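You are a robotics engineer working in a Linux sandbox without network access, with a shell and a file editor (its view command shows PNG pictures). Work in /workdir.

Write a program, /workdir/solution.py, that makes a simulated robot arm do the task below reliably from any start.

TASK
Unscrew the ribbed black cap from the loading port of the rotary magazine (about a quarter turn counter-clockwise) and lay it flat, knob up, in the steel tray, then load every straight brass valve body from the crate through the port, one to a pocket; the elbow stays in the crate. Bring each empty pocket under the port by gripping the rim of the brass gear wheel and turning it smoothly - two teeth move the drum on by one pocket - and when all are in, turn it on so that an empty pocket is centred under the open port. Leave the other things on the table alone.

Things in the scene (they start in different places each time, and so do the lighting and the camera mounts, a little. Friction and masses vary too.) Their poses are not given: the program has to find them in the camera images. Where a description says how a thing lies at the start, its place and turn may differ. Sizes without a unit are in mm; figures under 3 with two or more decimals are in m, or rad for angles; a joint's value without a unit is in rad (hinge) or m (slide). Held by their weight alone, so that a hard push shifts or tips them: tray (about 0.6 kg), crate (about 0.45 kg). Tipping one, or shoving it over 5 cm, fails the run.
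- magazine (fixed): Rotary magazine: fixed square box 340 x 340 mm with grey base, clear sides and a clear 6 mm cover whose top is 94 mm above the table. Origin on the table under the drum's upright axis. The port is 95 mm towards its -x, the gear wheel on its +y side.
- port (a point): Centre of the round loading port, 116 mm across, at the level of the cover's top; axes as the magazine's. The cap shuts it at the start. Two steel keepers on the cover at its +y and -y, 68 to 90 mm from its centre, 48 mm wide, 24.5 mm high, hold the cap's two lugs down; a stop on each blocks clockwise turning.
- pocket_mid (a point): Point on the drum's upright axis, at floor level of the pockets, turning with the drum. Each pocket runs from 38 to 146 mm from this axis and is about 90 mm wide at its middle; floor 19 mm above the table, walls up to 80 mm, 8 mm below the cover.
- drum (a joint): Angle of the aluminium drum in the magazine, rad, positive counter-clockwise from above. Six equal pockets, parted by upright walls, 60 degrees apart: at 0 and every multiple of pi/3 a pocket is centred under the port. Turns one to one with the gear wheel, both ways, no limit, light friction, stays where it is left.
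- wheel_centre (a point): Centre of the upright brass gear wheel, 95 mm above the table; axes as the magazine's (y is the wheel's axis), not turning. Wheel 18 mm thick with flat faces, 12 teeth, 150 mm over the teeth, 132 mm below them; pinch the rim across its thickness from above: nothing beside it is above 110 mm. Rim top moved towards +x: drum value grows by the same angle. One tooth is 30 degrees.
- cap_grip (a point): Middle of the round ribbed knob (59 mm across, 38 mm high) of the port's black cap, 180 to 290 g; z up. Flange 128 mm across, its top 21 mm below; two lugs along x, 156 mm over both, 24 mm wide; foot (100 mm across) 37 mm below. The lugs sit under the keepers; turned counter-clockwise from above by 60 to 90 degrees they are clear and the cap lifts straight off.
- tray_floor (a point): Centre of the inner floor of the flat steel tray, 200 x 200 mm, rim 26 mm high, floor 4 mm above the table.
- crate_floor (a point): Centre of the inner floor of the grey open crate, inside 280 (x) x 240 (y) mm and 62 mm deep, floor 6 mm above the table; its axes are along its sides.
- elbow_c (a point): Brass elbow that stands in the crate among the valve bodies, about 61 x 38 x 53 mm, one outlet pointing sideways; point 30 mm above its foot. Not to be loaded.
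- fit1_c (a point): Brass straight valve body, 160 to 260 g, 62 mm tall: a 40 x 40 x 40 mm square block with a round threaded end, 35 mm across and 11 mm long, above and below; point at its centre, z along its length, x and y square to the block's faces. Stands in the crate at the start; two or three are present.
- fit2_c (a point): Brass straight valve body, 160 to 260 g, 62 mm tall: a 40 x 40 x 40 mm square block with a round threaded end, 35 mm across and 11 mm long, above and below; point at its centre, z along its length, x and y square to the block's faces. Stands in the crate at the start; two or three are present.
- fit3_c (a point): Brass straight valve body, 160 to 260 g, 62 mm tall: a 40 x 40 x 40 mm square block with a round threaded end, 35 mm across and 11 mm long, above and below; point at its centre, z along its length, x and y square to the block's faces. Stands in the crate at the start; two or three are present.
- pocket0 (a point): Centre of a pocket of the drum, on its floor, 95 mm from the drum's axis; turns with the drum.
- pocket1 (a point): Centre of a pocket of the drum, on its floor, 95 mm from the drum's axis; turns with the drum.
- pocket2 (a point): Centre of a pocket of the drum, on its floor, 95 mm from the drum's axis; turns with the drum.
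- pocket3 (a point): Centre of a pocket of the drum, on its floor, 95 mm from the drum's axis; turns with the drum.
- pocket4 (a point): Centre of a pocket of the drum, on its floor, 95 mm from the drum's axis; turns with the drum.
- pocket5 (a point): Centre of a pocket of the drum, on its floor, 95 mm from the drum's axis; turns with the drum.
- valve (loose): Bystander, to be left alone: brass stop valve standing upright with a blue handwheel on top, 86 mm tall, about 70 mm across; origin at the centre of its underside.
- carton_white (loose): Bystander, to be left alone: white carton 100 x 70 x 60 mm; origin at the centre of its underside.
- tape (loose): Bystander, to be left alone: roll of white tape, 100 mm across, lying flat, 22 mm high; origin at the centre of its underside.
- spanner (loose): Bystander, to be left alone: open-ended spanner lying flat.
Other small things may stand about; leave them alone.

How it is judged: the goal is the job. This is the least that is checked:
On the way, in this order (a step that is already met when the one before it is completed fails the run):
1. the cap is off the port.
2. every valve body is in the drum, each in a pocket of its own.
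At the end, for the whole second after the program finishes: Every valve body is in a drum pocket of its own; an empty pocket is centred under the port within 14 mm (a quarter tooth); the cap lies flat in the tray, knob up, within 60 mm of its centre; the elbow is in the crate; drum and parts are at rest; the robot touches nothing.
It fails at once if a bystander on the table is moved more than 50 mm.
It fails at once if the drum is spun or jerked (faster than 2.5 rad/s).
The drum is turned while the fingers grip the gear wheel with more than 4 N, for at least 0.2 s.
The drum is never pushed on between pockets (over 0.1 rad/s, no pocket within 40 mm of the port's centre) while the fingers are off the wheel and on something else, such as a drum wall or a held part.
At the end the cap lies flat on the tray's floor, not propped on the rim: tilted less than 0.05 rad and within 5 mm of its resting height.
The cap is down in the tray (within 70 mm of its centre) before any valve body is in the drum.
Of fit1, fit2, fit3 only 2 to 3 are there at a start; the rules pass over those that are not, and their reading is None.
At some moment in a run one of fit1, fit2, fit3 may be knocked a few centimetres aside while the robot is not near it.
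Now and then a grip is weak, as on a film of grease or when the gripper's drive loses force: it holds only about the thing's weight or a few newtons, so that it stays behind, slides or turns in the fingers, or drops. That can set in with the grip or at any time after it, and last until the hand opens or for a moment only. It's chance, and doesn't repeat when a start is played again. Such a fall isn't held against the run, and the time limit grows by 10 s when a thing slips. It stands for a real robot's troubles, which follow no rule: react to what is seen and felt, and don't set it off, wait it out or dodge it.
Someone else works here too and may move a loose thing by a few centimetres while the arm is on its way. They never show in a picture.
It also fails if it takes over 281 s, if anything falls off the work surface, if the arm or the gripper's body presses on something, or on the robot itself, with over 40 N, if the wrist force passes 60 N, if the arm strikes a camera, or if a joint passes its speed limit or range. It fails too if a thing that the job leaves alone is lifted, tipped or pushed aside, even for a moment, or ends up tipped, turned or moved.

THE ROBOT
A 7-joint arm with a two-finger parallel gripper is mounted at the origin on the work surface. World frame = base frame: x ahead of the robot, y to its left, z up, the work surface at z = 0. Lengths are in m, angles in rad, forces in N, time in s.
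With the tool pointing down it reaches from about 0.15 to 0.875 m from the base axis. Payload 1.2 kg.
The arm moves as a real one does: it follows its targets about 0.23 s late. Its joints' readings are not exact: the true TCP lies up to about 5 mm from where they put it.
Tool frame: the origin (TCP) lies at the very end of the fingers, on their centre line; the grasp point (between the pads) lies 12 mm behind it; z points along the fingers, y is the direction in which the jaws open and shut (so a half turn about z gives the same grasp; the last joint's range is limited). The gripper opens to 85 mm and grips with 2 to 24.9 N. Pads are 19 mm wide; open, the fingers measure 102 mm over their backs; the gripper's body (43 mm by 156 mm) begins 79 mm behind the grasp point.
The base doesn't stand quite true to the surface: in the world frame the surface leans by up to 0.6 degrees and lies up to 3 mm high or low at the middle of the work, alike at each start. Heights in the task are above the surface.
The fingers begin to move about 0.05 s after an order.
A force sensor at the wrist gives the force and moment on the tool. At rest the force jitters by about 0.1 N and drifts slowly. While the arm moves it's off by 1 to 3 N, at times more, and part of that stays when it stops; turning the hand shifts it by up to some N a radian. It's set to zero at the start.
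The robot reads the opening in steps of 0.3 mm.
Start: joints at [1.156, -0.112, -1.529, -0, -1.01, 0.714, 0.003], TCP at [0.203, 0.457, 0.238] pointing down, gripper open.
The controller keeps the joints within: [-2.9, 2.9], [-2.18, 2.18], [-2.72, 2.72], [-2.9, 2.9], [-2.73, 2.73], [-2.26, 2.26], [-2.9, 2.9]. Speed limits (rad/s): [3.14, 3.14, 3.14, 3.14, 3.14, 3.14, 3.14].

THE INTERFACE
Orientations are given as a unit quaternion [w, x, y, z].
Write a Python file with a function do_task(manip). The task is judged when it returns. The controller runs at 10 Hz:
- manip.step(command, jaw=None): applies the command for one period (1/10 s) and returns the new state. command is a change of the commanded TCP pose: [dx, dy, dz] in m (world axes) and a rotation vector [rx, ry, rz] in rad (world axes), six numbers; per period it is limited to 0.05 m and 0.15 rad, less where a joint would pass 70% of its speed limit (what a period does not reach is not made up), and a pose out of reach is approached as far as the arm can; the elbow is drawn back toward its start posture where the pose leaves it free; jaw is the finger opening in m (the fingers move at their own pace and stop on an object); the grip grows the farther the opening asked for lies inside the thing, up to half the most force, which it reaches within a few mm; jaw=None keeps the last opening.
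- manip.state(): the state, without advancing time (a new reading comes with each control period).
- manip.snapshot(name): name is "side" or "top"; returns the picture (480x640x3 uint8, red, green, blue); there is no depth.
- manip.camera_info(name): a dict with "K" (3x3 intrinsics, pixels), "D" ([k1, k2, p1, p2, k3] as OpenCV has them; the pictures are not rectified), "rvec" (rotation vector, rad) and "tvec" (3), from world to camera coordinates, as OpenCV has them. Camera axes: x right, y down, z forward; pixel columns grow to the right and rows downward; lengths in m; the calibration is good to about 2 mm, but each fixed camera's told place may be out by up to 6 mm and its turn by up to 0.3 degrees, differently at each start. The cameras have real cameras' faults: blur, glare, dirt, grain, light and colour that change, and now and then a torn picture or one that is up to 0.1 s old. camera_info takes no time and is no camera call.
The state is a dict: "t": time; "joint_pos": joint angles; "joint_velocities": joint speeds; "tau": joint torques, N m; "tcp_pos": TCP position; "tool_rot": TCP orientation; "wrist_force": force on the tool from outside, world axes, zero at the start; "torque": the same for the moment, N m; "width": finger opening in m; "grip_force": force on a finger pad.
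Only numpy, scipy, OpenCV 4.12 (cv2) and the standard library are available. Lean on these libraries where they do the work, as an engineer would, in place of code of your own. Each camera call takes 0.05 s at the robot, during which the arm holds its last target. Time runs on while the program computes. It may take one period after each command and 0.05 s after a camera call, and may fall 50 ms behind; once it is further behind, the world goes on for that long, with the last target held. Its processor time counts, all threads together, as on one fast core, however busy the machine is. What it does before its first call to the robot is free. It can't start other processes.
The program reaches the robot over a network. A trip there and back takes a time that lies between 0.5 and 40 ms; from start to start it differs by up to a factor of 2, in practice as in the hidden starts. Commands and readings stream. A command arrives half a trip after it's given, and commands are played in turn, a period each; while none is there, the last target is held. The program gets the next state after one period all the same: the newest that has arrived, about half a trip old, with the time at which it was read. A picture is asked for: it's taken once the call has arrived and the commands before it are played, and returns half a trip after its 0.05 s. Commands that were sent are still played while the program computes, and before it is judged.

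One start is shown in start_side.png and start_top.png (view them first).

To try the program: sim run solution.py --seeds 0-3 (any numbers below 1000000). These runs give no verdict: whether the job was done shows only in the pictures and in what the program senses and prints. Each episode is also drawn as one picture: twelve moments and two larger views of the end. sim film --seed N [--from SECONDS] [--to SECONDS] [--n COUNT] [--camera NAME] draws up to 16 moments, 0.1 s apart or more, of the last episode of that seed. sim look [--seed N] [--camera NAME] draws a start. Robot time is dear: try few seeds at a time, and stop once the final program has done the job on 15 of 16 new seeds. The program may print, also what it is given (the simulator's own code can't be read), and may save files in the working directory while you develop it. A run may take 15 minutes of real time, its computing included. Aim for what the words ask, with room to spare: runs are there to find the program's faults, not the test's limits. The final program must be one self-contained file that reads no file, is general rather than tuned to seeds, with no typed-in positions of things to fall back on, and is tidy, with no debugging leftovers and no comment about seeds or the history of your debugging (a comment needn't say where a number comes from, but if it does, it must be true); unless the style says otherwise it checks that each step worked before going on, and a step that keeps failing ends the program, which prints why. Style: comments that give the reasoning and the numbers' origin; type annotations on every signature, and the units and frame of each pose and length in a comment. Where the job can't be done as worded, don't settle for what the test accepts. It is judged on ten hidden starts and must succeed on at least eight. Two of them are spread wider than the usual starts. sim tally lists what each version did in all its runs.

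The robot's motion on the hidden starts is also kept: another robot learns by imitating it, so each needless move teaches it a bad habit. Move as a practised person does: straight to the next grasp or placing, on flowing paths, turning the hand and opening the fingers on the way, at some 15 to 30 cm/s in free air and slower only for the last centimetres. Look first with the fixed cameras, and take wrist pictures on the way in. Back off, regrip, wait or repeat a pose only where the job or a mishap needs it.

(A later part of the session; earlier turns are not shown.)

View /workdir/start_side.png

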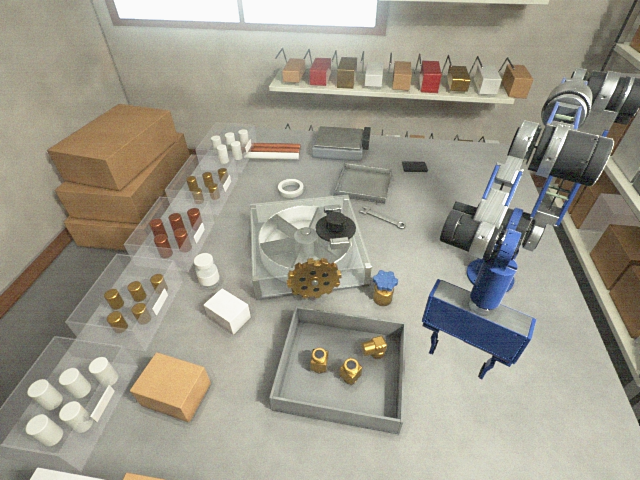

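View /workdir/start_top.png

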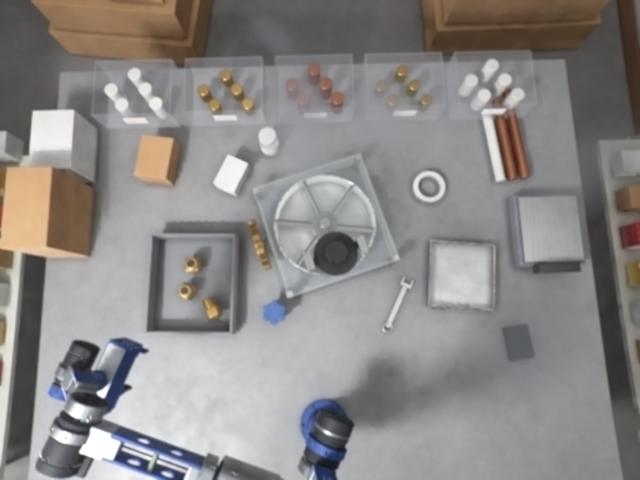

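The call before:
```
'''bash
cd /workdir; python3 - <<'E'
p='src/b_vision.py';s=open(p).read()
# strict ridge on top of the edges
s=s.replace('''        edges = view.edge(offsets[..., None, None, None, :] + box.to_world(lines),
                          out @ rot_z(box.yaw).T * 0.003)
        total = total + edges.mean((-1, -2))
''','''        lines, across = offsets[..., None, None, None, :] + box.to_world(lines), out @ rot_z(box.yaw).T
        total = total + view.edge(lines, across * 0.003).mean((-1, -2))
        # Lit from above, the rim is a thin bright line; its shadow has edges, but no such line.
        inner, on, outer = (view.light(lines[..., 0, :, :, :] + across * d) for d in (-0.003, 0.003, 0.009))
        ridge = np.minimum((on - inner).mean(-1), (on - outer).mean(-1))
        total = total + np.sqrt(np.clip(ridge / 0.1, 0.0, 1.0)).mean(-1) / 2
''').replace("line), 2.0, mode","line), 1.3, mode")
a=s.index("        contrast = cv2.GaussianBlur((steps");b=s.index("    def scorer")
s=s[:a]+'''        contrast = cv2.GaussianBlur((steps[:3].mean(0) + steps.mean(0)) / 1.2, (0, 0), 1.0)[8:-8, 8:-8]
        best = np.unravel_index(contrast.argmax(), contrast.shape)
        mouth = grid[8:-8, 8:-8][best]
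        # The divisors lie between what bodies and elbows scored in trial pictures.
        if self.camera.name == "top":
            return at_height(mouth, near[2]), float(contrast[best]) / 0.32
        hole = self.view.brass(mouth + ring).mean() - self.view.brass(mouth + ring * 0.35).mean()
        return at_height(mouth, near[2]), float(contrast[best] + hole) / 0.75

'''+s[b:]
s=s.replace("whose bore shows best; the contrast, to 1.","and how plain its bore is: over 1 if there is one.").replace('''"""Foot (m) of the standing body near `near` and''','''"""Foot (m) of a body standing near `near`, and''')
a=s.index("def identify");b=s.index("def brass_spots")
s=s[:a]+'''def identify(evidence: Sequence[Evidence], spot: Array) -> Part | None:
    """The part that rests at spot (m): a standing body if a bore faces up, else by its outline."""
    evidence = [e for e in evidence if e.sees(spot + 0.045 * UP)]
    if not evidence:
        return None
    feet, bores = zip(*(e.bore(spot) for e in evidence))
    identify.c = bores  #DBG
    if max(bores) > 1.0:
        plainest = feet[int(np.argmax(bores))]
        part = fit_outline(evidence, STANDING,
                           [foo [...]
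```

```text
seed 0: ran (38.99 s, 0.43 s of it while the program computed)
  peaks (forces smoothed over 0.04 s; joint_speed as a share of its limit): {'wrist_N': 13.44, 'joint_speed': 0.44}
  printed:
    t 0.3167
    t 0.6417 Frame(origin=array([0.54616944, 0.02817591, 0.        ]), yaw=-0.06290048520023785) 0.4166679150181153 Frame(origin=array([ 0.41240259, -0.36653542,  0.        ]), yaw=np.float64(0.1746018366025514)) [Part(shape=Shape(solids=[array([[ 1.80000000e-02,  0.00000000e+00,  0.00000000e+00],
           [ 1.62174396e-02,  7.80990730e-03,  0.00000000e+00],
           [ 1.12228164e-02,  1.40729667e-02,  0.00000000e+00],
           [ 4.00537681e-03,  1.75487024e-02,  0.00000000e+00],
           [-4.00537681e-03,  1.75487024e-02,  0.00000000e+00],
           [-1.12228164e-02,  1.40729667e-02,  0.00000000e+00],
           [-1.62174396e-02,  7.80990730e-03,  0.00000000e+00],
           [-1.80000000e-02,  2.20436424e-18,  0.00000000e+00],
           [-1.62174396e-02, -7.80990730e-03,  0.00000000e+00],
           [-1.12228164e-02, -1.40729667e-02,  0.00000000e+00],
           [-4.00537681e-03, -1.75487024e-02,  0.00000000e+00],
           [ 4.00537681e-03, -1.75487024e-02,  0.00000000e+00],
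           [ 1.12228164e-02, -1.40729667e-02,  0.00000000e+00],
           [ 1.62174396e-02, -7.80990730e-03,  0.00000000e+00],
           [ 1.80000000e-02,  0.00000000e+00,  2.20000000e-02],
           [ 1.62174396e-02,  7.80990730e-03,  2.20000000e-02],
           [ 1.12228164e-02,  1.40729667e-02,  2.20000000e-02],
           [ 4.00537681e-03,  1.75487024e-02,  2.20000000e-02],
           [-4.00537681e-03,  1.75487024e-02,  2.20000000e-02],
           [-1.12228164e-02,  1.40729667e-02,  2.20000000e-02],
           [-1.62174396e-02,  7.80990730e-03,  2.20000000e-02],
           [-1.80000000e-02,  2.20436424e-18,  2.20000000e-02],
           [-1.62174396e-02, -7.80990730e-03,  2.20000000e-02],
           [-1.12228164e-02, -1.40729667e-02,  2.20000000e-02],
           [-4.00537681e-03, -1.75487024e-02,  2.20000000e-02],
           [ 4.00537681e-03, -1.75487024e-02,  2.20000000e-02],
           [ 1.12228164e-02, -1.40729667e-02,  2.20000000e-02],
           [ 1.62174396e-02, -7.80990730e-03,  2.20000000e-02]]), array([[-0.016, -0.016,  0.02 ],
           [-0.016, -0.016,  0.053],
           [-0.016,  0.016,  0.02 ],
           [-0.016,  0.016,  0.053],
           [ 0.016, -0.016,  0.02 ],
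           [ 0.016, -0.016,  0.053],
           [ 0.016,  0.016,  0.02 ],
           [ 0.016,  0.016,  0.053]]), array([[ 0.00000000e+00,  0.00000000e+00,  5.20000000e-02],
           [ 0.00000000e+00,  6.94213983e-03,  5.04155019e-02],
           [ 0.00000000e+00,  1.25093037e-02,  4.59758368e-02],
           [ 0.00000000e+00,  1.55988466e-02,  3.95603349e-02],
           [ 0.00000000e+00,  1.55988466e-02,  3.24396651e-02],
           [ 0.00000000e+00,  1.25093037e-02,  2.60241632e-02],
           [ 0.00000000e+00,  6.94213983e-03,  2.15844981e-02],
           [ 0.00000000e+00,  1.95943488e-18,  2.00000000e-02],
           [ 0.00000000e+00, -6.94213983e-03,  2.15844981e-02],
           [ 0.00000000e+00, -1.25093037e-02,  2.60241632e-02],
           [ 0.00000000e+00, -1.55988466e-02,  3.24396651e-02],
           [ 0.00000000e+00, -1.55988466e-02,  3.95603349e-02],
           [ 0.00000000e+00, -1.25093037e-02,  4.59758368e-02],
           [ 0.00000000e+00, -6.94213983e-03,  5.04155019e-02],
           [ 4.20000000e-02,  0.00000000e+00,  5.20000000e-02],
           [ 4.20000000e-02,  6.94213983e-03,  5.04155019e-02],
           [ 4.20000000e-02,  1.25093037e-02,  4.59758368e-02],
           [ 4.20000000e-02,  1.55988466e-02,  3.95603349e-02],
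           [ 4.20000000e-02,  1.55988466e-02,  3.24396651e-02],
           [ 4.20000000e-02,  1.25093037e-02,  2.60241632e-02],
           [ 4.20000000e-02,  6.94213983e-03,  2.15844981e-02],
           [ 4.20000000e-02,  1.95943488e-18,  2.00000000e-02],
           [ 4.20000000e-02, -6.94213983e-03,  2.15844981e-02],
           [ 4.20000000e-02, -1.25093037e-02,  2.60241632e-02],
           [ 4.20000000e-02, -1.55988466e-02,  3.24396651e-02],
           [ 4.20000000e-02, -1.55988466e-02,  3.95603349e-02],
           [ 4.20000000e-02, -1.25093037e-02,  4.59758368e-02],
           [ 4.20000000e-02, -6.94213983e-03,  5.04155019e-02]])], period=6.283185307179586), frame=Frame(origin=array([0.40950676, 0.48185703, 0.006     ]), yaw=2.7858259538945576), votes=590.1834106445312), Part(shape=Shape(solids=[array([[-0.02 , -0.02 ,  0.011],
           [-0.02 , -0.02 ,  0.051],
           [-0.02 ,  0.02 ,  0.011],
           [-0.02 ,  0.02 ,  0.051],
           [ 0.02 , -0.02 ,  0.011],
           [ 0.02 , -0.02 ,  0.051],
           [ 0.02 ,  0.02 ,  0.011],
           [ 0.02 ,  0.02 ,  0.051]]), array([[ 1.75000000e-02,  0.00000000e+00,  0.00000000e+00],
           [ 1.57669552e-02,  7.59296543e-03,  0.00000000e+00],
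           [ 1.09110715e-02,  1.36820509e-02,  0.00000000e+00],
           [ 3.89411634e-03,  1.70612385e-02,  0.00000000e+00],
           [-3.89411634e-03,  1.70612385e-02,  0.00000000e+00],
           [-1.09110715e-02,  1.36820509e-02,  0.00000000e+00],
           [-1.57669552e-02,  7.59296543e-03,  0.00000000e+00],
           [-1.75000000e-02,  2.14313190e-18,  0.00000000e+00],
           [-1.57669552e-02, -7.59296543e-03,  0.00000000e+00],
           [-1.09110715e-02, -1.36820509e-02,  0.00000000e+00],
           [-3.89411634e-03, -1.70612385e-02,  0.00000000e+00],
           [ 3.89411634e-03, -1.70612385e-02,  0.00000000e+00],
           [ 1.09110715e-02, -1.36820509e-02,  0.00000000e+00],
           [ 1.57669552e-02, -7.59296543e-03,  0.00000000e+00],
           [ 1.75000000e-02,  0.00000000e+00,  6.20000000e-02],
           [ 1.57669552e-02,  7.59296543e-03,  6.20000000e-02],
           [ 1.09110715e-02,  1.36820509e-02,  6.20000000e-02],
           [ 3.89411634e-03,  1.70612385e-02,  6.20000000e-02],
           [-3.89411634e-03,  1.70612385e-02,  6.20000000e-02],
           [-1.09110715e-02,  1.36820509e-02,  6.20000000e-02],
           [-1.57669552e-02,  7.59296543e-03,  6.20000000e-02],
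           [-1.75000000e-02,  2.14313190e-18,  6.20000000e-02],
           [-1.57669552e-02, -7.59296543e-03,  6.20000000e-02],
           [-1.09110715e-02, -1.36820509e-02,  6.20000000e-02],
           [-3.89411634e-03, -1.70612385e-02,  6.20000000e-02],
           [ 3.89411634e-03, -1.70612385e-02,  6.20000000e-02],
           [ 1.09110715e-02, -1.36820509e-02,  6.20000000e-02],
           [ 1.57669552e-02, -7.59296543e-03,  6.20000000e-02]])], period=1.5707963267948966), frame=Frame(origin=array([0.51466563, 0.37834711, 0.006     ]), yaw=0.12108162819472694), votes=323.17344665527344), Part(shape=Shape(solids=[array([[-0.02 , -0.02 ,  0.011],
           [-0.02 , -0.02 ,  0.051],
           [-0.02 ,  0.02 ,  0.011],
           [-0.02 ,  0.02 ,  0.051],
           [ 0.02 , -0.02 ,  0.011],
           [ 0.02 , -0.02 ,  0.051],
           [ 0.02 ,  0.02 ,  0.011],
           [ 0.02 ,  0.02 ,  0.051]]), array([[ 1.75000000e-02,  0.00000000e+00,  0.00000000e+00],
           [ 1.57669552e-02,  7.59296543e-03,  0.00000000e+00],
           [ 1.09110715e-02,  1.36820509e-02,  0.00000000e+00],
           [ 3.89411634e-03,  1.70612385e-02,  0.00000000e+00],
           [-3.89411634e-03,  1.70612385e-02,  0.00000000e+00],
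           [-1.09110715e-02,  1.36820509e-02,  0.00000000e+00],
           [-1.57669552e-02,  7.59296543e-03,  0.00000000e+00],
           [-1.75000000e-02,  2.14313190e-18,  0.00000000e+00],
           [-1.57669552e-02, -7.59296543e-03,  0.00000000e+00],
           [-1.09110715e-02, -1.36820509e-02,  0.00000000e+00],
           [-3.89411634e-03, -1.70612385e-02,  0.00000000e+00],
           [ 3.89411634e-03, -1.70612385e-02,  0.00000000e+00],
           [ 1.09110715e-02, -1.36820509e-02,  0.00000000e+00],
           [ 1.57669552e-02, -7.59296543e-03,  0.00000000e+00],
           [ 1.75000000e-02,  0.00000000e+00,  6.20000000e-02],
           [ 1.57669552e-02,  7.59296543e-03,  6.20000000e-02],
           [ 1.09110715e-02,  1.36820509e-02,  6.20000000e-02],
           [ 3.89411634e-03,  1.70612385e-02,  6.20000000e-02],
           [-3.89411634e-03,  1.70612385e-02,  6.20000000e-02],
           [-1.09110715e-02,  1.36820509e-02,  6.20000000e-02],
           [-1.57669552e-02,  7.59296543e-03,  6.20000000e-02],
           [-1.75000000e-02,  2.14313190e-18,  6.20000000e-02],
           [-1.57669552e-02, -7.59296543e-03,  6.20000000e-02],
           [-1.09110715e-02, -1.36820509e-02,  6.20000000e-02],
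           [-3.89411634e-03, -1.70612385e-02,  6.20000000e-02],
           [ 3.89411634e-03, -1.70612385e-02,  6.20000000e-02],
           [ 1.09110715e-02, -1.36820509e-02,  6.20000000e-02],
           [ 1.57669552e-02, -7.59296543e-03,  6.20000000e-02]])], period=1.5707963267948966), frame=Frame(origin=array([0.50609774, 0.46391221, 0.006     ]), yaw=0.7671574226567075), votes=361.1011047363281), Part(shape=Shape(solids=[array([[-0.02 , -0.02 ,  0.011],
           [-0.02 , -0.02 ,  0.051],
           [-0.02 ,  0.02 ,  0.011],
           [-0.02 ,  0.02 ,  0.051],
           [ 0.02 , -0.02 ,  0.011],
           [ 0.02 , -0.02 ,  0.051],
           [ 0.02 ,  0.02 ,  0.011],
           [ 0.02 ,  0.02 ,  0.051]]), array([[ 1.75000000e-02,  0.00000000e+00,  0.00000000e+00],
           [ 1.57669552e-02,  7.59296543e-03,  0.00000000e+00],
           [ 1.09110715e-02,  1.36820509e-02,  0.00000000e+00],
           [ 3.89411634e-03,  1.70612385e-02,  0.00000000e+00],
           [-3.89411634e-03,  1.70612385e-02,  0.00000000e+00],
           [-1.09110715e-02,  1.36820509e-02,  0.00000000e+00],
           [-1.57669552e-02,  7.59296543e-03,  0.00000000e+00],
           [-1.75000000e-02,  2.14313190e-18,  0.00000000e+00],
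           [-1.57669552e-02, -7.59296543e-03,  0.00000000e+00],
           [-1.09110715e-02, -1.36820509e-02,  0.00000000e+00],
           [-3.89411634e-03, -1.70612385e-02,  0.00000000e+00],
           [ 3.89411634e-03, -1.70612385e-02,  0.00000000e+00],
           [ 1.09110715e-02, -1.36820509e-02,  0.00000000e+00],
           [ 1.57669552e-02, -7.59296543e-03,  0.00000000e+00],
           [ 1.75000000e-02,  0.00000000e+00,  6.20000000e-02],
           [ 1.57669552e-02,  7.59296543e-03,  6.20000000e-02],
           [ 1.09110715e-02,  1.36820509e-02,  6.20000000e-02],
           [ 3.89411634e-03,  1.70612385e-02,  6.20000000e-02],
           [-3.89411634e-03,  1.70612385e-02,  6.20000000e-02],
           [-1.09110715e-02,  1.36820509e-02,  6.20000000e-02],
           [-1.57669552e-02,  7.59296543e-03,  6.20000000e-02],
           [-1.75000000e-02,  2.14313190e-18,  6.20000000e-02],
           [-1.57669552e-02, -7.59296543e-03,  6.20000000e-02],
           [-1.09110715e-02, -1.36820509e-02,  6.20000000e-02],
           [-3.89411634e-03, -1.70612385e-02,  6.20000000e-02],
           [ 3.89411634e-03, -1.70612385e-02,  6.20000000e-02],
           [ 1.09110715e-02, -1.36820509e-02,  6.20000000e-02],
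           [ 1.57669552e-02, -7.59296543e-03,  6.20000000e-02]])], period=1.5707963267948966), frame=Frame(origin=array([0.37021583, 0.39144333, 0.006     ]), yaw=0.06160263417352539), votes=333.3291931152344)]
    drum 0.018112568587105526 0.793088436126709
    drum -0.017225519272130008 0.782861053943634
seed 0 drawn, picture: /workdir/pics/film_17_0.png
1 run
0.64  [203 455 236] [-0.0  0.0  0.0] 0.0 F [-0.2 -0.2 -0.0] w84.7 g0.0 Tz0.00
0.74 tocap [203 454 239] [-0.8  1.2 -2.6] 0.1 F [-0.2 -0.2 -0.2] w84.7 g0.0 Tz0.00
0.84 tocap [207 449 242] [-4.0  6.5 -5.4] 1.0 F [-0.1  0.0 -0.2] w84.7 g0.0 Tz0.00
0.94 tocap [214 437 246] [-10.1  16.9  -6.4] 2.6 F [-0.2 -0.2 -0.6] w84.7 g0.0 Tz0.01
1.04 tocap [224 419 249] [-17.7  30.0  -4.0] 4.6 F [-0.5  0.6  0.1] w84.7 g0.0 Tz0.00
1.14 tocap [235 400 251] [-20.9  38.6  -0.9] 6.1 F [-0.2  0.8  0.1] w84.7 g0.0 Tz-0.01
1.24 tocap [247 380 252] [-22.7  41.9   0.4] 7.5 F [-0.7  0.7 -0.1] w84.7 g0.0 Tz-0.01
1.34 tocap [258 361 253] [-23.4  43.8   1.8] 8.9 F [-0.4  0.5 -0.9] w84.7 g0.0 Tz-0.01
1.44 tocap [270 341 253] [-23.6  44.7   3.2] 10.2 F [ 0.2 -0.6 -0.1] w84.7 g0.0 Tz0.02
1.54 tocap [282 322 253] [-23.7  45.1   4.4] 11.2 F [-0.2  0.7 -0.2] w84.7 g0.0 Tz-0.00
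1.64 tocap [293 302 252] [-23.6  45.2   5.4] 12.1 F [0.7 0.2 1.1] w84.7 g0.0 Tz-0.01
1.74 tocap [305 283 251] [-23.4  45.1   6.3] 12.9 F [ 0.7  0.3 -0.0] w84.7 g0.0 Tz-0.00
1.84 tocap [316 264 250] [-23.2  45.0   7.1] 13.4 F [ 0.4 -0.1 -0.3] w84.7 g0.0 Tz-0.01
1.94 tocap [327 244 248] [-22.9  44.7   8.0] 13.8 F [ 1.3 -0.2 -0.3] w84.7 g0.0 Tz0.01
2.04 tocap [339 225 246] [-22.7  44.4   8.8] 13.9 F [ 1.2  0.0 -0.3] w84.7 g0.0 Tz0.00
2.14 tocap [350 205 243] [-22.5  44.1   9.7] 13.9 F [-0.0  0.3  0.0] w84.7 g0.0 Tz0.01
2.24 tocap [362 186 240] [-22.3  43.7  10.7] 13.7 F [ 0.9 -0.9  0.1] w84.7 g0.0 Tz0.01
2.34 tocap [373 167 236] [-22.2  43.1  11.8] 13.2 F [ 1.0  0.1 -0.2] w84.7 g0.0 Tz0.01
2.44 tocap [384 148 232] [-22.8  42.7  13.1] 12.5 F [ 0.7  0.0 -1.0] w84.7 g0.0 Tz0.00
2.54 tocap [396 129 227] [-23.1  42.3  15.6] 11.8 F [-0.4 -0.9  0.1] w84.7 g0.0 Tz0.01
2.64 tocap [407 110 221] [-23.4  41.8  17.7] 10.9 F [ 0.8 -0.9 -0.1] w84.7 g0.0 Tz0.01
2.74 tocap [418  91 213] [-23.3  41.3  20.0] 9.9 F [ 0.9 -0.1 -0.9] w84.7 g0.0 Tz0.01
2.84 tocap [428  74 204] [-22.9  40.5  23.1] 8.7 F [ 0.5 -1.3  0.1] w84.7 g0.0 Tz0.01
2.94 tocap [438  57 193] [-21.9  38.9  27.3] 7.3 F [ 1.3 -0.7  0.1] w84.7 g0.0 Tz0.02
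3.04 tocap [446  43 178] [-19.7  35.2  33.1] 5.8 F [ 0.6 -1.1  0.9] w84.7 g0.0 Tz0.03
3.14 tocap [451  36 162] [-14.4  26.4  37.5] 4.0 F [ 0.6 -1.6  0.2] w84.7 g0.0 Tz0.02
3.24 tocap [451  34 145] [-6.9 15.2 40.9] 2.3 F [ 1.2 -2.0  0.5] w84.7 g0.0 Tz0.01
3.34 tocap [451  34 131] [-2.8  7.6 38.4] 1.2 F [ 0.7 -2.2 -0.3] w84.7 g0.0 Tz0.01
3.44 tocap [451  34 124] [-1.1  4.0 29.3] 0.7 F [ 0.5 -1.5  0.3] w84.7 g0.0 Tz0.01
3.54 tocap [451  34 119] [-0.4  2.5 21.4] 0.5 F [ 0.8 -1.5 -1.0] w84.7 g0.0 Tz0.01
3.64 tocap [451  34 114] [-0.0  2.1 17.1] 0.5 F [ 0.4 -1.5 -0.8] w84.7 g0.0 Tz0.01
3.74 tocap [451  34 111] [ 0.2  1.9 13.2] 0.5 F [ 0.4 -1.4 -0.3] w84.7 g0.0 Tz0.02
3.84 tocap [451  34 111] [0.3 1.9 8.2] 0.5 F [ 0.7 -1.4 -0.0] w84.7 g0.0 Tz0.01
3.94 tocap [451  34 111] [0.3 1.8 5.2] 0.5 F [ 0.3 -1.1 -0.3] w84.7 g0.0 Tz0.01
4.04 tocap [451  34 111] [0.4 1.8 3.8] 0.5 F [ 0.5 -1.1  0.1] w84.7 g0.0 Tz0.01
4.14 tocap [451  34 111] [0.4 1.7 3.1] 0.5 F [ 0.5 -1.4 -0.0] w84.7 g0.0 Tz-0.00
4.24 tocap [451  34 111] [0.4 1.6 2.8] 0.5 F [ 0.7 -1.2  0.2] w84.7 g0.0 Tz0.03
4.45 gripcap [451  34 111] [0.4 1.5 2.5] 0.5 F [ 0.7 -1.2 -0.2] w81.9 g0.0 Tz0.02
4.55 gripcap [451  34 111] [0.3 1.5 2.4] 0.5 F [ 1.4 -1.1 -0.3] w70.6 g1.3 Tz0.01
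4.65 gripcap [451  34 111] [-1.5  1.3  2.3] 0.7 F [ 0.2 -1.0 -0.1] w58.7 g12.5 Tz0.02
4.75 gripcap [451  34 111] [-1.1  1.3  2.3] 0.6 F [ 0.7 -1.2  0.3] w58.7 g12.4 Tz0.01
4.85 gripcap [451  34 111] [-1.1  1.3  2.3] 0.6 F [ 0.6 -1.2  0.4] w58.7 g12.4 Tz0.02
4.95 gripcap [451  34 111] [-1.1  1.3  2.3] 0.6 F [ 0.2 -1.1  1.0] w58.7 g12.4 Tz0.01
5.05 gripcap [451  34 111] [-0.8  1.3  2.3] 0.5 F [-0.0 -1.5  1.5] w58.7 g12.4 Tz0.01
5.15 gripcap [451  34 111] [-0.7  1.3  2.3] 0.4 F [-0.4 -1.6  1.7] w58.7 g12.4 Tz0.02
5.25 gripcap [451  34 111] [-0.5  1.2  2.4] 0.4 F [-0.3 -1.9  2.2] w58.7 g12.4 Tz0.01
5.35 gripcap [451  34 111] [-0.3  1.2  2.4] 0.4 F [-0.2 -1.6  2.4] w58.7 g12.4 Tz0.02
5.45 turncap [451  34 111] [-0.1  1.2  2.4] 0.8 F [-0.3 -1.7  2.3] w58.7 g12.4 Tz-0.02
5.55 turncap [451  34 111] [0.2 1.4 2.4] 2.0 F [-0.1 -1.5  2.5] w58.7 g12.4 Tz-0.03
5.65 turncap [451  34 111] [0.5 1.5 2.5] 3.7 F [-0.3 -1.5  2.3] w58.7 g12.4 Tz-0.05
5.75 turncap [451  34 111] [0.7 1.2 2.4] 5.5 F [ 0.3 -1.9  2.5] w58.7 g12.4 Tz-0.08
5.85 turncap [451  34 111] [0.7 0.9 2.4] 7.3 F [ 0.2 -1.6  2.5] w58.7 g12.4 Tz-0.09
5.95 turncap [451  34 111] [0.7 0.8 2.4] 8.8 F [ 0.5 -1.6  3.2] w58.7 g12.4 Tz-0.08
6.05 turncap [451  34 111] [0.8 0.9 2.4] 10.2 F [-0.2 -1.3  3.7] w58.7 g12.4 Tz-0.08
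6.15 turncap [451  34 111] [0.9 1.4 2.4] 11.3 F [-0.2 -1.0  4.6] w58.7 g12.4 Tz-0.08
6.25 turncap [451  34 111] [1.0 1.6 2.4] 12.1 F [-0.7 -1.2  4.9] w58.7 g12.4 Tz-0.08
6.35 turncap [451  34 111] [1.2 1.5 2.4] 12.7 F [-0.4 -1.1  4.9] w58.7 g12.4 Tz-0.07
6.45 turncap [451  34 111] [1.5 1.5 2.4] 13.0 F [-0.1 -0.8  4.2] w58.7 g12.4 Tz-0.08
6.55 turncap [451  34 111] [1.7 1.3 2.4] 13.0 F [-0.6 -1.3  3.9] w58.7 g12.4 Tz-0.08
6.65 turncap [451  34 111] [2.0 1.0 2.4] 12.8 F [ 0.6 -0.9  3.8] w58.7 g12.4 Tz-0.05
6.75 turncap [451  34 111] [2.0 0.8 2.3] 12.3 F [-0.0 -0.7  4.0] w58.7 g12.4 Tz-0.08
6.85 turncap [451  34 111] [2.0 0.6 2.3] 11.5 F [ 0.4 -0.4  4.2] w58.7 g12.4 Tz-0.06
6.95 turncap [451  34 111] [2.5 0.4 2.3] 10.4 F [ 0.0 -0.5  3.7] w58.7 g12.4 Tz-0.05
7.05 turncap [451  34 111] [2.5 0.3 2.3] 9.1 F [ 0.1 -0.6  3.7] w58.7 g12.4 Tz-0.06
7.15 turncap [451  34 111] [2.5 0.3 2.3] 7.6 F [ 0.3 -0.1  3.9] w58.7 g12.4 Tz-0.06
7.25 turncap [451  34 111] [2.5 0.2 2.3] 5.8 F [ 0.1 -0.3  2.7] w58.7 g12.4 Tz-0.05
7.35 turncap [451  34 111] [2.5 0.2 2.3] 3.7 F [ 0.3 -0.4  3.5] w58.7 g12.4 Tz-0.05
7.45 turncap [451  34 111] [2.5 0.1 2.3] 2.0 F [ 0.1 -0.3  3.0] w58.7 g12.4 Tz-0.07
7.55 turncap [451  34 111] [2.5 0.2 2.3] 1.0 F [ 0.5 -0.4  3.1] w58.7 g12.4 Tz-0.07
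7.65 turncap [451  34 111] [2.4 0.3 2.3] 0.8 F [ 0.4 -1.1  3.0] w58.7 g12.4 Tz-0.08
7.75 turncap [451  34 111] [2.3 0.3 2.2] 0.7 F [ 0.5 -1.3  2.8] w58.7 g12.4 Tz-0.05
7.96 totray [451  34 114] [ 1.5  0.6 -0.6] 0.6 F [ 0.9 -1.8  2.2] w58.7 g12.4 Tz-0.01
8.06 totray [451  34 121] [ 0.1  1.1 -7.4] 0.5 F [ 1.1 -1.2  1.4] w58.7 g12.4 Tz0.00
8.16 totray [451  34 134] [ -3.9   2.6 -20.1] 0.6 F [ 0.2 -0.9 -2.6] w58.7 g12.4 Tz0.01
8.26 totray [451  34 151] [ -5.8   2.7 -29.5] 0.8 F [ 0.4 -1.0 -2.7] w58.7 g12.4 Tz-0.02
8.36 totray [451  34 161] [ -2.8   2.8 -27.8] 0.7 F [ 0.6 -2.2 -2.7] w58.7 g12.4 Tz0.02
8.46 totray [451  30 166] [ -1.2   6.7 -18.3] 0.7 F [-0.2  0.7 -1.6] w58.7 g12.4 Tz0.01
8.56 totray [450  19 170] [  3.3  17.2 -11.9] 1.5 F [ 1.0 -0.5 -1.5] w58.7 g12.4 Tz-0.00
8.66 totray [448   0 174] [ 2.2 32.7 -8.6] 2.8 F [ 0.2  0.4 -2.4] w58.7 g12.4 Tz0.01
8.76 totray [446 -25 177] [ 3.7 44.7 -6.3] 3.6 F [ 1.3  1.0 -1.8] w58.7 g12.4 Tz0.01
8.86 totray [443 -52 178] [ 6.5 53.6 -3.8] 4.7 F [ 0.0  0.4 -2.5] w58.7 g12.4 Tz0.02
8.96 totray [440 -79 179] [ 7.4 58.3 -1.4] 5.5 F [ 0.1 -0.6 -1.9] w58.7 g12.4 Tz-0.01
9.06 totray [ 438 -106  179] [ 7.4 60.6  0.6] 6.2 F [-0.4 -0.4 -1.5] w58.7 g12.4 Tz0.02
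9.16 totray [ 435 -134  178] [ 7.4 61.7  3.4] 6.7 F [ 0.8 -0.0 -1.4] w58.7 g12.4 Tz0.00
9.26 totray [ 432 -160  177] [ 7.0 62.3  5.6] 7.1 F [ 0.7 -0.2 -1.4] w58.7 g12.4 Tz0.00
9.36 totray [ 430 -187  174] [ 6.7 62.7  7.4] 7.3 F [ 0.7  0.4 -1.7] w58.7 g12.4 Tz0.00
9.46 totray [ 427 -214  171] [ 7.0 62.7  9.1] 7.4 F [ 0.5 -0.7 -1.2] w58.7 g12.4 Tz-0.00
9.56 totray [ 425 -241  167] [ 7.1 62.7 11.0] 7.3 F [ 0.9 -0.4 -2.0] w58.7 g12.4 Tz0.01
9.66 totray [ 422 -268  162] [ 7.2 62.6 13.2] 7.1 F [ 1.2 -1.0 -1.3] w58.7 g12.4 Tz0.02
9.76 totray [ 419 -294  156] [ 7.2 62.2 16.0] 6.7 F [ 1.1 -0.3 -1.6] w58.7 g12.4 Tz0.01
9.86 totray [ 417 -319  147] [ 7.3 61.4 19.7] 6.1 F [ 0.1 -0.6 -1.7] w58.7 g12.4 Tz0.01
9.96 totray [ 415 -343  136] [ 6.9 58.7 24.9] 5.2 F [-0.1 -0.5 -2.2] w58.7 g12.4 Tz0.00
10.06 totray [ 413 -358  123] [ 5.8 48.9 29.4] 4.2 F [ 1.0  0.3 -1.6] w58.7 g12.4 Tz0.01
10.16 totray [ 412 -366  109] [ 3.5 31.2 32.0] 2.8 F [ 0.5 -0.5 -2.4] w58.7 g12.4 Tz-0.00
10.26 totray [ 412 -367   94] [ 0.4 16.0 34.9] 1.4 F [-0.4 -1.2 -2.5] w58.7 g12.4 Tz0.00
10.36 totray [ 412 -367   75] [ 2.7  8.6 42.0] 0.9 F [ 0.7 -1.4 -1.2] w58.7 g12.4 Tz0.02
10.46 totray [ 412 -367   62] [ 3.6  3.0 39.6] 1.0 F [ 1.0 -1.3 -2.1] w58.7 g12.4 Tz0.01
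10.56 totray [ 412 -367   55] [ 1.4  3.3 29.6] 0.5 F [ 1.1 -0.8 -2.0] w58.7 g12.4 Tz0.01
10.66 totray [ 412 -367   50] [ 0.5  3.2 21.1] 0.4 F [ 1.2 -1.3 -1.9] w58.7 g12.4 Tz-0.01
10.76 totray [ 412 -367   45] [ 1.0  2.2 16.9] 0.5 F [ 0.2 -1.1 -1.4] w58.7 g12.4 Tz0.00
10.86 totray [ 412 -367   42] [ 0.9  2.0 13.1] 0.5 F [ 0.5 -0.8 -1.9] w58.7 g12.4 Tz0.00
10.96 totray [ 412 -367   42] [0.7 1.9 8.1] 0.5 F [ 1.1 -0.6 -2.2] w58.7 g12.4 Tz-0.00
11.06 totray [ 412 -367   42] [0.5 1.8 5.2] 0.4 F [ 0.9 -0.7 -1.8] w58.7 g12.4 Tz0.01
11.16 totray [ 412 -367   42] [0.3 1.8 3.8] 0.4 F [ 0.4 -0.6 -2.0] w58.7 g12.4 Tz-0.00
11.26 touch [ 412 -367   41] [0.4 1.6 4.1] 0.5 F [ 0.4 -0.9 -1.8] w58.7 g12.4 Tz0.01
11.36 touch [ 412 -367   40] [0.4 1.5 4.4] 0.5 F [ 0.3 -0.7 -1.9] w58.7 g12.4 Tz0.00
11.46 touch [ 412 -367   39] [0.4 1.5 4.5] 0.5 F [ 0.8 -0.8 -2.0] w58.7 g12.4 Tz-0.00
11.56 touch [ 412 -367   38] [0.3 1.5 4.6] 0.5 F [ 0.6 -0.6 -1.7] w58.7 g12.4 Tz-0.00
11.66 touch [ 412 -367   37] [0.3 1.6 4.5] 0.5 F [ 0.7 -0.7 -1.5] w58.7 g12.4 Tz-0.00
11.76 touch [ 412 -367   36] [0.4 1.6 4.5] 0.5 F [ 0.8 -0.8 -1.6] w58.7 g12.4 Tz0.02
11.86 touch [ 412 -367   35] [0.4 1.7 4.5] 0.5 F [ 0.7 -0.7 -1.7] w58.7 g12.4 Tz0.00
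11.96 touch [ 412 -367   34] [0.5 1.5 4.9] 0.6 F [ 0.8 -0.6 -0.2] w58.7 g12.4 Tz0.01
12.06 touch [ 412 -367   33] [0.6 1.1 5.5] 0.7 F [ 0.1 -0.3  0.9] w58.7 g12.4 Tz0.02
12.16 touch [ 412 -367   32] [0.5 0.8 5.5] 0.6 F [ 0.1 -0.5  1.0] w58.7 g12.4 Tz0.02
12.26 touch [ 412 -367   31] [0.5 0.8 5.3] 0.6 F [-0.1 -0.3  1.4] w58.7 g12.4 Tz0.01
12.36 touch [ 412 -367   30] [0.4 0.8 5.1] 0.5 F [-0.0 -0.4  1.5] w58.7 g12.4 Tz-0.00
12.46 touch [ 412 -367   29] [0.3 0.9 4.9] 0.5 F [-0.3 -0.6  1.6] w58.7 g12.4 Tz0.00
12.56 touch [ 412 -367   28] [0.2 1.0 4.8] 0.5 F [-0.0 -0.6  2.0] w58.7 g12.4 Tz0.02
12.66 touch [ 412 -367   27] [0.1 1.0 5.5] 0.5 F [-0.5 -0.7  5.1] w58.7 g12.4 Tz0.04
12.76 touch [ 412 -367   27] [0.2 0.9 5.3] 0.5 F [-1.0 -0.5  7.2] w58.7 g12.4 Tz0.08
12.86 touch [ 412 -367   27] [0.3 0.9 5.3] 0.5 F [-1.2 -0.3  7.9] w58.7 g12.5 Tz0.09
12.96 touch [ 412 -367   27] [0.3 0.9 5.3] 0.5 F [-1.1 -0.2  7.4] w58.7 g12.5 Tz0.09
13.06 touch [ 412 -367   27] [0.3 0.9 5.2] 0.5 F [-1.2 -0.2  8.5] w58.7 g12.5 Tz0.08
13.27 touch [ 412 -367   27] [ 2.1 -0.3  3.7] 0.9 F [ 0.4 -0.4 -0.3] w61.5 g0.0 Tz0.01
13.37 touch [ 412 -367   27] [0.2 2.0 1.7] 0.4 F [ 0.3 -0.3 -0.1] w72.8 g0.0 Tz0.02
13.47 touch [ 412 -367   27] [0.9 2.0 1.2] 0.5 F [ 0.4 -0.5  0.1] w82.7 g0.0 Tz0.00
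13.57 touch [ 412 -367   27] [1.3 2.3 1.1] 0.5 F [ 0.4 -0.5 -0.1] w84.4 g0.0 Tz0.02
13.67 touch [ 412 -367   27] [1.5 2.8 1.1] 0.5 F [ 0.7 -0.8 -0.1] w84.7 g0.0 Tz-0.01
13.77 touch [ 412 -367   27] [1.7 3.3 1.1] 0.6 F [ 0.7 -0.7  0.0] w84.7 g0.0 Tz0.02
13.87 towheel [ 412 -367   30] [ 1.9  3.9 -1.9] 0.6 F [ 0.5 -0.7  0.1] w81.9 g0.0 Tz0.01
13.97 towheel [ 412 -367   37] [ 0.8  4.4 -9.1] 0.5 F [ 0.2 -0.7  0.4] w70.6 g0.0 Tz0.00
14.07 towheel [ 412 -367   51] [ -0.9   4.5 -21.2] 0.4 F [ 0.8 -0.6 -0.5] w61.5 g0.1 Tz0.01
14.17 towheel [ 412 -367   71] [ -2.4   3.9 -33.0] 0.3 F [ 0.7 -0.3 -0.1] w60.2 g0.0 Tz0.02
14.27 towheel [ 413 -365   93] [ -3.2   1.0 -40.6] 0.3 F [ 0.5 -1.0 -1.2] w60.0 g0.2 Tz0.02
14.37 towheel [ 415 -357  114] [ -3.5  -8.9 -42.2] 0.4 F [ 0.5 -0.7 -0.2] w60.0 g0.0 Tz0.01
14.47 towheel [ 419 -341  134] [ -6.4 -22.8 -41.5] 0.6 F [ 0.6 -1.2  0.4] w60.0 g0.0 Tz0.01
14.57 towheel [ 424 -321  151] [ -7.8 -33.0 -38.5] 0.6 F [ 1.1 -1.2  0.2] w60.0 g0.0 Tz0.00
14.67 towheel [ 429 -298  165] [ -9.3 -41.1 -33.4] 0.6 F [ 0.5 -1.1  0.3] w60.0 g0.0 Tz0.01
14.77 towheel [ 435 -274  177] [-10.0 -46.2 -27.8] 0.6 F [ 0.7 -0.4  1.1] w60.0 g0.0 Tz0.02
14.87 towheel [ 442 -249  186] [-10.6 -49.6 -22.8] 0.7 F [ 0.2 -1.4 -0.8] w60.0 g0.0 Tz0.02
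14.97 towheel [ 448 -224  194] [-11.1 -51.8 -18.6] 0.7 F [ 0.2 -0.9  0.5] w60.0 g0.0 Tz-0.01
15.07 towheel [ 454 -198  201] [-11.4 -53.1 -15.1] 0.7 F [ 0.4 -0.5  0.6] w60.0 g0.0 Tz0.00
15.17 towheel [ 461 -173  207] [-11.7 -54.1 -12.3] 0.7 F [ 0.0 -0.1  0.2] w60.0 g0.0 Tz0.00
15.27 towheel [ 467 -147  212] [-11.9 -54.7  -9.9] 0.7 F [ 0.6 -0.7 -0.2] w60.0 g0.0 Tz-0.00
15.37 towheel [ 474 -120  216] [-12.1 -55.2  -7.9] 0.6 F [ 1.0 -1.4 -0.2] w60.0 g0.0 Tz0.01
15.47 towheel [480 -94 219] [-12.3 -55.5  -6.1] 0.6 F [ 0.5 -0.8 -0.1] w60.0 g0.0 Tz-0.00
15.57 towheel [487 -68 222] [-12.4 -55.9  -4.5] 0.6 F [ 1.1 -1.2  0.0] w60.0 g0.0 Tz0.00
15.67 towheel [493 -41 224] [-12.7 -56.1  -2.6] 0.7 F [ 1.6 -0.9 -0.5] w60.0 g0.0 Tz0.00
15.77 towheel [500 -15 226] [-13.2 -56.2   0.1] 0.7 F [ 0.9 -0.9  0.1] w60.0 g0.0 Tz-0.00
15.87 towheel [506  11 227] [-14.0 -56.4   1.7] 0.7 F [ 1.2 -0.2 -0.5] w60.0 g0.0 Tz0.00
15.97 towheel [513  38 227] [-14.6 -56.6   3.1] 0.6 F [ 0.7 -0.4 -0.5] w60.0 g0.0 Tz0.01
16.07 towheel [520  64 227] [-14.7 -56.8   4.6] 0.6 F [ 1.2 -1.2  0.2] w60.0 g0.0 Tz0.01
16.17 towheel [526  91 226] [-14.8 -57.0   6.1] 0.6 F [ 0.6 -1.2 -0.0] w60.0 g0.0 Tz-0.00
16.27 towheel [533 117 224] [-14.8 -57.1   7.7] 0.5 F [ 1.1 -1.3 -0.2] w60.0 g0.0 Tz0.01
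16.37 towheel [539 144 222] [-14.8 -57.2   9.6] 0.5 F [ 0.7 -1.8 -0.1] w60.0 g0.0 Tz0.01
16.47 towheel [546 170 218] [-14.8 -57.2  12.0] 0.5 F [ 0.3 -0.9  0.3] w60.0 g0.0 Tz0.02
16.57 towheel [552 195 212] [-14.3 -55.8  15.2] 0.5 F [ 0.3 -0.7  0.1] w60.0 g0.0 Tz0.02
16.67 towheel [556 213 205] [-12.3 -48.5  18.3] 0.5 F [ 0.6 -0.4  0.6] w60.0 g0.0 Tz-0.00
16.77 towheel [559 223 197] [ -9.2 -34.5  20.9] 0.7 F [ 0.5 -0.7  0.2] w60.0 g0.0 Tz0.01
16.87 towheel [559 226 189] [ -6.6 -17.2  22.6] 0.8 F [ 1.4 -0.7  0.4] w60.0 g0.0 Tz0.01
16.97 towheel [559 226 175] [-3.7 -7.0 28.1] 0.7 F [ 0.4 -0.7 -0.0] w60.0 g0.0 Tz0.01
17.07 towheel [559 226 161] [ 0.4 -1.4 33.5] 0.8 F [ 1.1 -1.0  0.5] w60.0 g0.0 Tz0.01
17.17 towheel [559 226 154] [ 1.2  0.3 28.3] 0.7 F [ 0.6 -0.5  0.4] w60.0 g0.0 Tz0.00
17.27 towheel [559 226 149] [ 1.1  0.7 21.0] 0.5 F [ 0.8 -1.0  0.0] w60.0 g0.0 Tz0.01
17.37 towheel [559 226 144] [ 1.0  0.6 16.9] 0.5 F [ 0.8 -0.9 -0.3] w60.0 g0.0 Tz0.02
17.47 towheel [559 226 141] [ 1.1  0.2 13.0] 0.4 F [ 0.8 -1.1 -0.3] w60.0 g0.0 Tz0.01
17.57 towheel [559 226 141] [ 1.3 -0.6  8.1] 0.4 F [ 0.5 -0.1 -0.9] w60.0 g0.0 Tz0.01
17.67 towheel [559 226 141] [ 1.7 -1.8  5.1] 0.5 F [ 0.5 -1.1 -0.2] w60.0 g0.0 Tz-0.01
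17.77 towheel [559 226 141] [ 1.3 -0.7  3.8] 0.5 F [ 0.4 -0.5 -0.1] w60.0 g0.0 Tz0.01
17.87 towheel [559 226 141] [1.0 0.2 3.1] 0.5 F [ 0.7 -0.5 -0.0] w60.0 g0.0 Tz-0.00
17.97 gripwheel [559 226 141] [0.7 0.8 2.8] 0.5 F [ 0.8 -0.6  0.2] w57.2 g0.0 Tz0.01
18.07 gripwheel [559 226 141] [0.5 1.3 2.6] 0.5 F [ 0.9 -0.5  0.3] w45.9 g0.0 Tz0.00
18.17 gripwheel [559 226 141] [0.4 0.6 2.5] 0.5 F [ 1.1 -1.8 -0.3] w33.0 g0.0 Tz-0.01
18.27 gripwheel [559 226 141] [-0.2 -5.6  2.4] 1.1 F [  1.6 -10.5   1.8] w20.2 g4.6 Tz0.01
18.37 gripwheel [559 226 141] [-0.3 -6.7  2.4] 1.1 F [ 0.6 -8.5  3.3] w18.1 g12.4 Tz-0.02
18.47 gripwheel [559 226 141] [-0.3 -6.7  2.4] 1.1 F [ 0.8 -8.5  2.8] w18.1 g12.4 Tz0.00
18.57 gripwheel [559 226 141] [-0.3 -6.7  2.4] 1.1 F [ 0.7 -8.2  3.1] w18.1 g12.4 Tz-0.00
18.67 gripwheel [559 226 141] [-0.3 -6.7  2.4] 1.1 F [ 0.7 -8.3  3.0] w18.1 g12.4 Tz0.01
18.77 gripwheel [559 226 141] [-0.3 -6.7  2.4] 1.1 F [ 0.7 -8.3  3.0] w18.1 g12.4 Tz0.00
18.87 gripwheel [559 226 141] [-0.3 -6.7  2.4] 1.1 F [ 0.8 -8.3  3.1] w18.1 g12.4 Tz0.01
18.97 turnwheel [559 226 141] [-0.1 -6.7  2.4] 1.1 F [ 0.7 -8.2  3.0] w18.1 g12.4 Tz0.00
19.07 turnwheel [558 226 141] [ 0.4 -6.7  2.4] 1.3 F [ 0.4 -8.4  6.2] w18.1 g12.4 Tz-0.00
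19.17 turnwheel [558 226 141] [ 1.2 -6.8  2.4] 1.7 F [ 0.5 -7.5  6.4] w18.1 g12.3 Tz0.00
19.27 turnwheel [557 226 141] [ 1.9 -6.8  2.4] 2.2 F [ 0.2 -7.1  6.3] w18.1 g12.3 Tz-0.02
19.37 turnwheel [555 226 141] [ 2.4 -6.8  2.5] 2.8 F [ 0.1 -7.3  6.0] w18.1 g12.4 Tz-0.02
19.47 turnwheel [554 226 141] [ 2.7 -6.9  2.6] 3.3 F [ 0.1 -7.1  6.6] w18.1 g12.4 Tz-0.05
19.57 turnwheel [553 226 141] [ 3.0 -6.9  2.8] 3.7 F [ 0.4 -7.1  6.8] w18.1 g12.4 Tz-0.08
19.67 turnwheel [551 226 140] [ 3.2 -6.9  2.9] 4.1 F [-0.2 -6.9  6.7] w18.1 g12.4 Tz-0.10
19.77 turnwheel [549 226 140] [ 3.2 -6.9  3.1] 4.3 F [-0.2 -7.3  7.1] w18.1 g12.4 Tz-0.15
19.87 turnwheel [548 226 140] [ 3.2 -6.9  3.3] 4.5 F [-0.8 -7.6  6.8] w18.1 g12.4 Tz-0.19
19.97 turnwheel [546 227 139] [ 3.0 -6.9  3.4] 4.5 F [-0.7 -7.5  7.6] w18.1 g12.4 Tz-0.21
20.07 turnwheel [545 227 139] [ 2.8 -6.9  3.5] 4.4 F [-0.6 -7.1  7.3] w18.1 g12.4 Tz-0.24
20.17 turnwheel [544 227 139] [ 2.5 -6.9  3.6] 4.2 F [-1.1 -7.5  7.9] w18.1 g12.4 Tz-0.27
20.27 turnwheel [543 227 138] [ 2.1 -6.9  3.6] 3.9 F [-1.4 -7.6  7.9] w18.1 g12.4 Tz-0.30
20.37 turnwheel [542 227 138] [ 1.7 -6.9  3.6] 3.5 F [-2.0 -7.7  8.4] w18.1 g12.4 Tz-0.35
20.47 turnwheel [541 227 137] [ 1.2 -6.9  3.5] 3.1 F [-1.9 -7.3  8.3] w18.1 g12.4 Tz-0.35
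20.57 turnwheel [541 227 137] [ 0.6 -6.8  3.3] 2.5 F [-2.1 -7.2  8.4] w18.1 g12.4 Tz-0.40
20.67 turnwheel [540 227 137] [-0.1 -6.8  3.1] 1.9 F [-2.1 -7.2  8.2] w18.1 g12.4 Tz-0.41
20.77 turnwheel [540 227 137] [-0.6 -6.8  2.9] 1.5 F [-2.6 -7.2  8.6] w18.1 g12.4 Tz-0.43
20.87 turnwheel [540 227 137] [-0.9 -6.7  2.8] 1.3 F [-2.5 -7.3  8.7] w18.1 g12.4 Tz-0.45
20.97 turnwheel [540 227 137] [-1.0 -6.7  2.8] 1.3 F [-2.6 -7.3  8.5] w18.1 g12.4 Tz-0.45
21.07 turnwheel [540 227 137] [-1.0 -6.7  2.7] 1.2 F [-2.7 -7.3  8.7] w18.1 g12.4 Tz-0.45
21.27 turnwheel [540 227 137] [-0.7 -5.4  2.1] 1.0 F [-0.3 -3.8  3.7] w20.9 g1.9 Tz-0.30
21.38 turnwheel [540 227 137] [-0.3  0.3  1.8] 0.3 F [ 0.8 -1.0  0.9] w32.3 g0.1 Tz-0.03
21.48 turnwheel [540 227 137] [-1.8  3.5  0.9] 0.2 F [ 0.5 -0.6  0.2] w44.9 g0.0 Tz-0.00
21.57 turnwheel [540 227 137] [-2.5  5.7  0.8] 0.4 F [ 0.8 -0.5  0.1] w57.0 g0.0 Tz0.00
21.68 turnwheel [540 227 137] [-2.2  5.5  1.1] 0.5 F [ 0.6 -0.6  0.2] w59.7 g0.0 Tz0.01
21.77 turnwheel [540 227 137] [-1.4  4.1  1.2] 0.5 F [ 0.9 -0.3  0.3] w60.0 g0.0 Tz-0.01
21.88 tobody [539 227 140] [ 0.6  2.3 -1.6] 0.4 F [ 0.6 -0.8  0.5] w62.7 g0.0 Tz-0.01
21.98 tobody [536 227 147] [ 4.3  0.3 -7.6] 0.4 F [ 0.9 -1.1  0.5] w67.3 g0.0 Tz-0.01
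```

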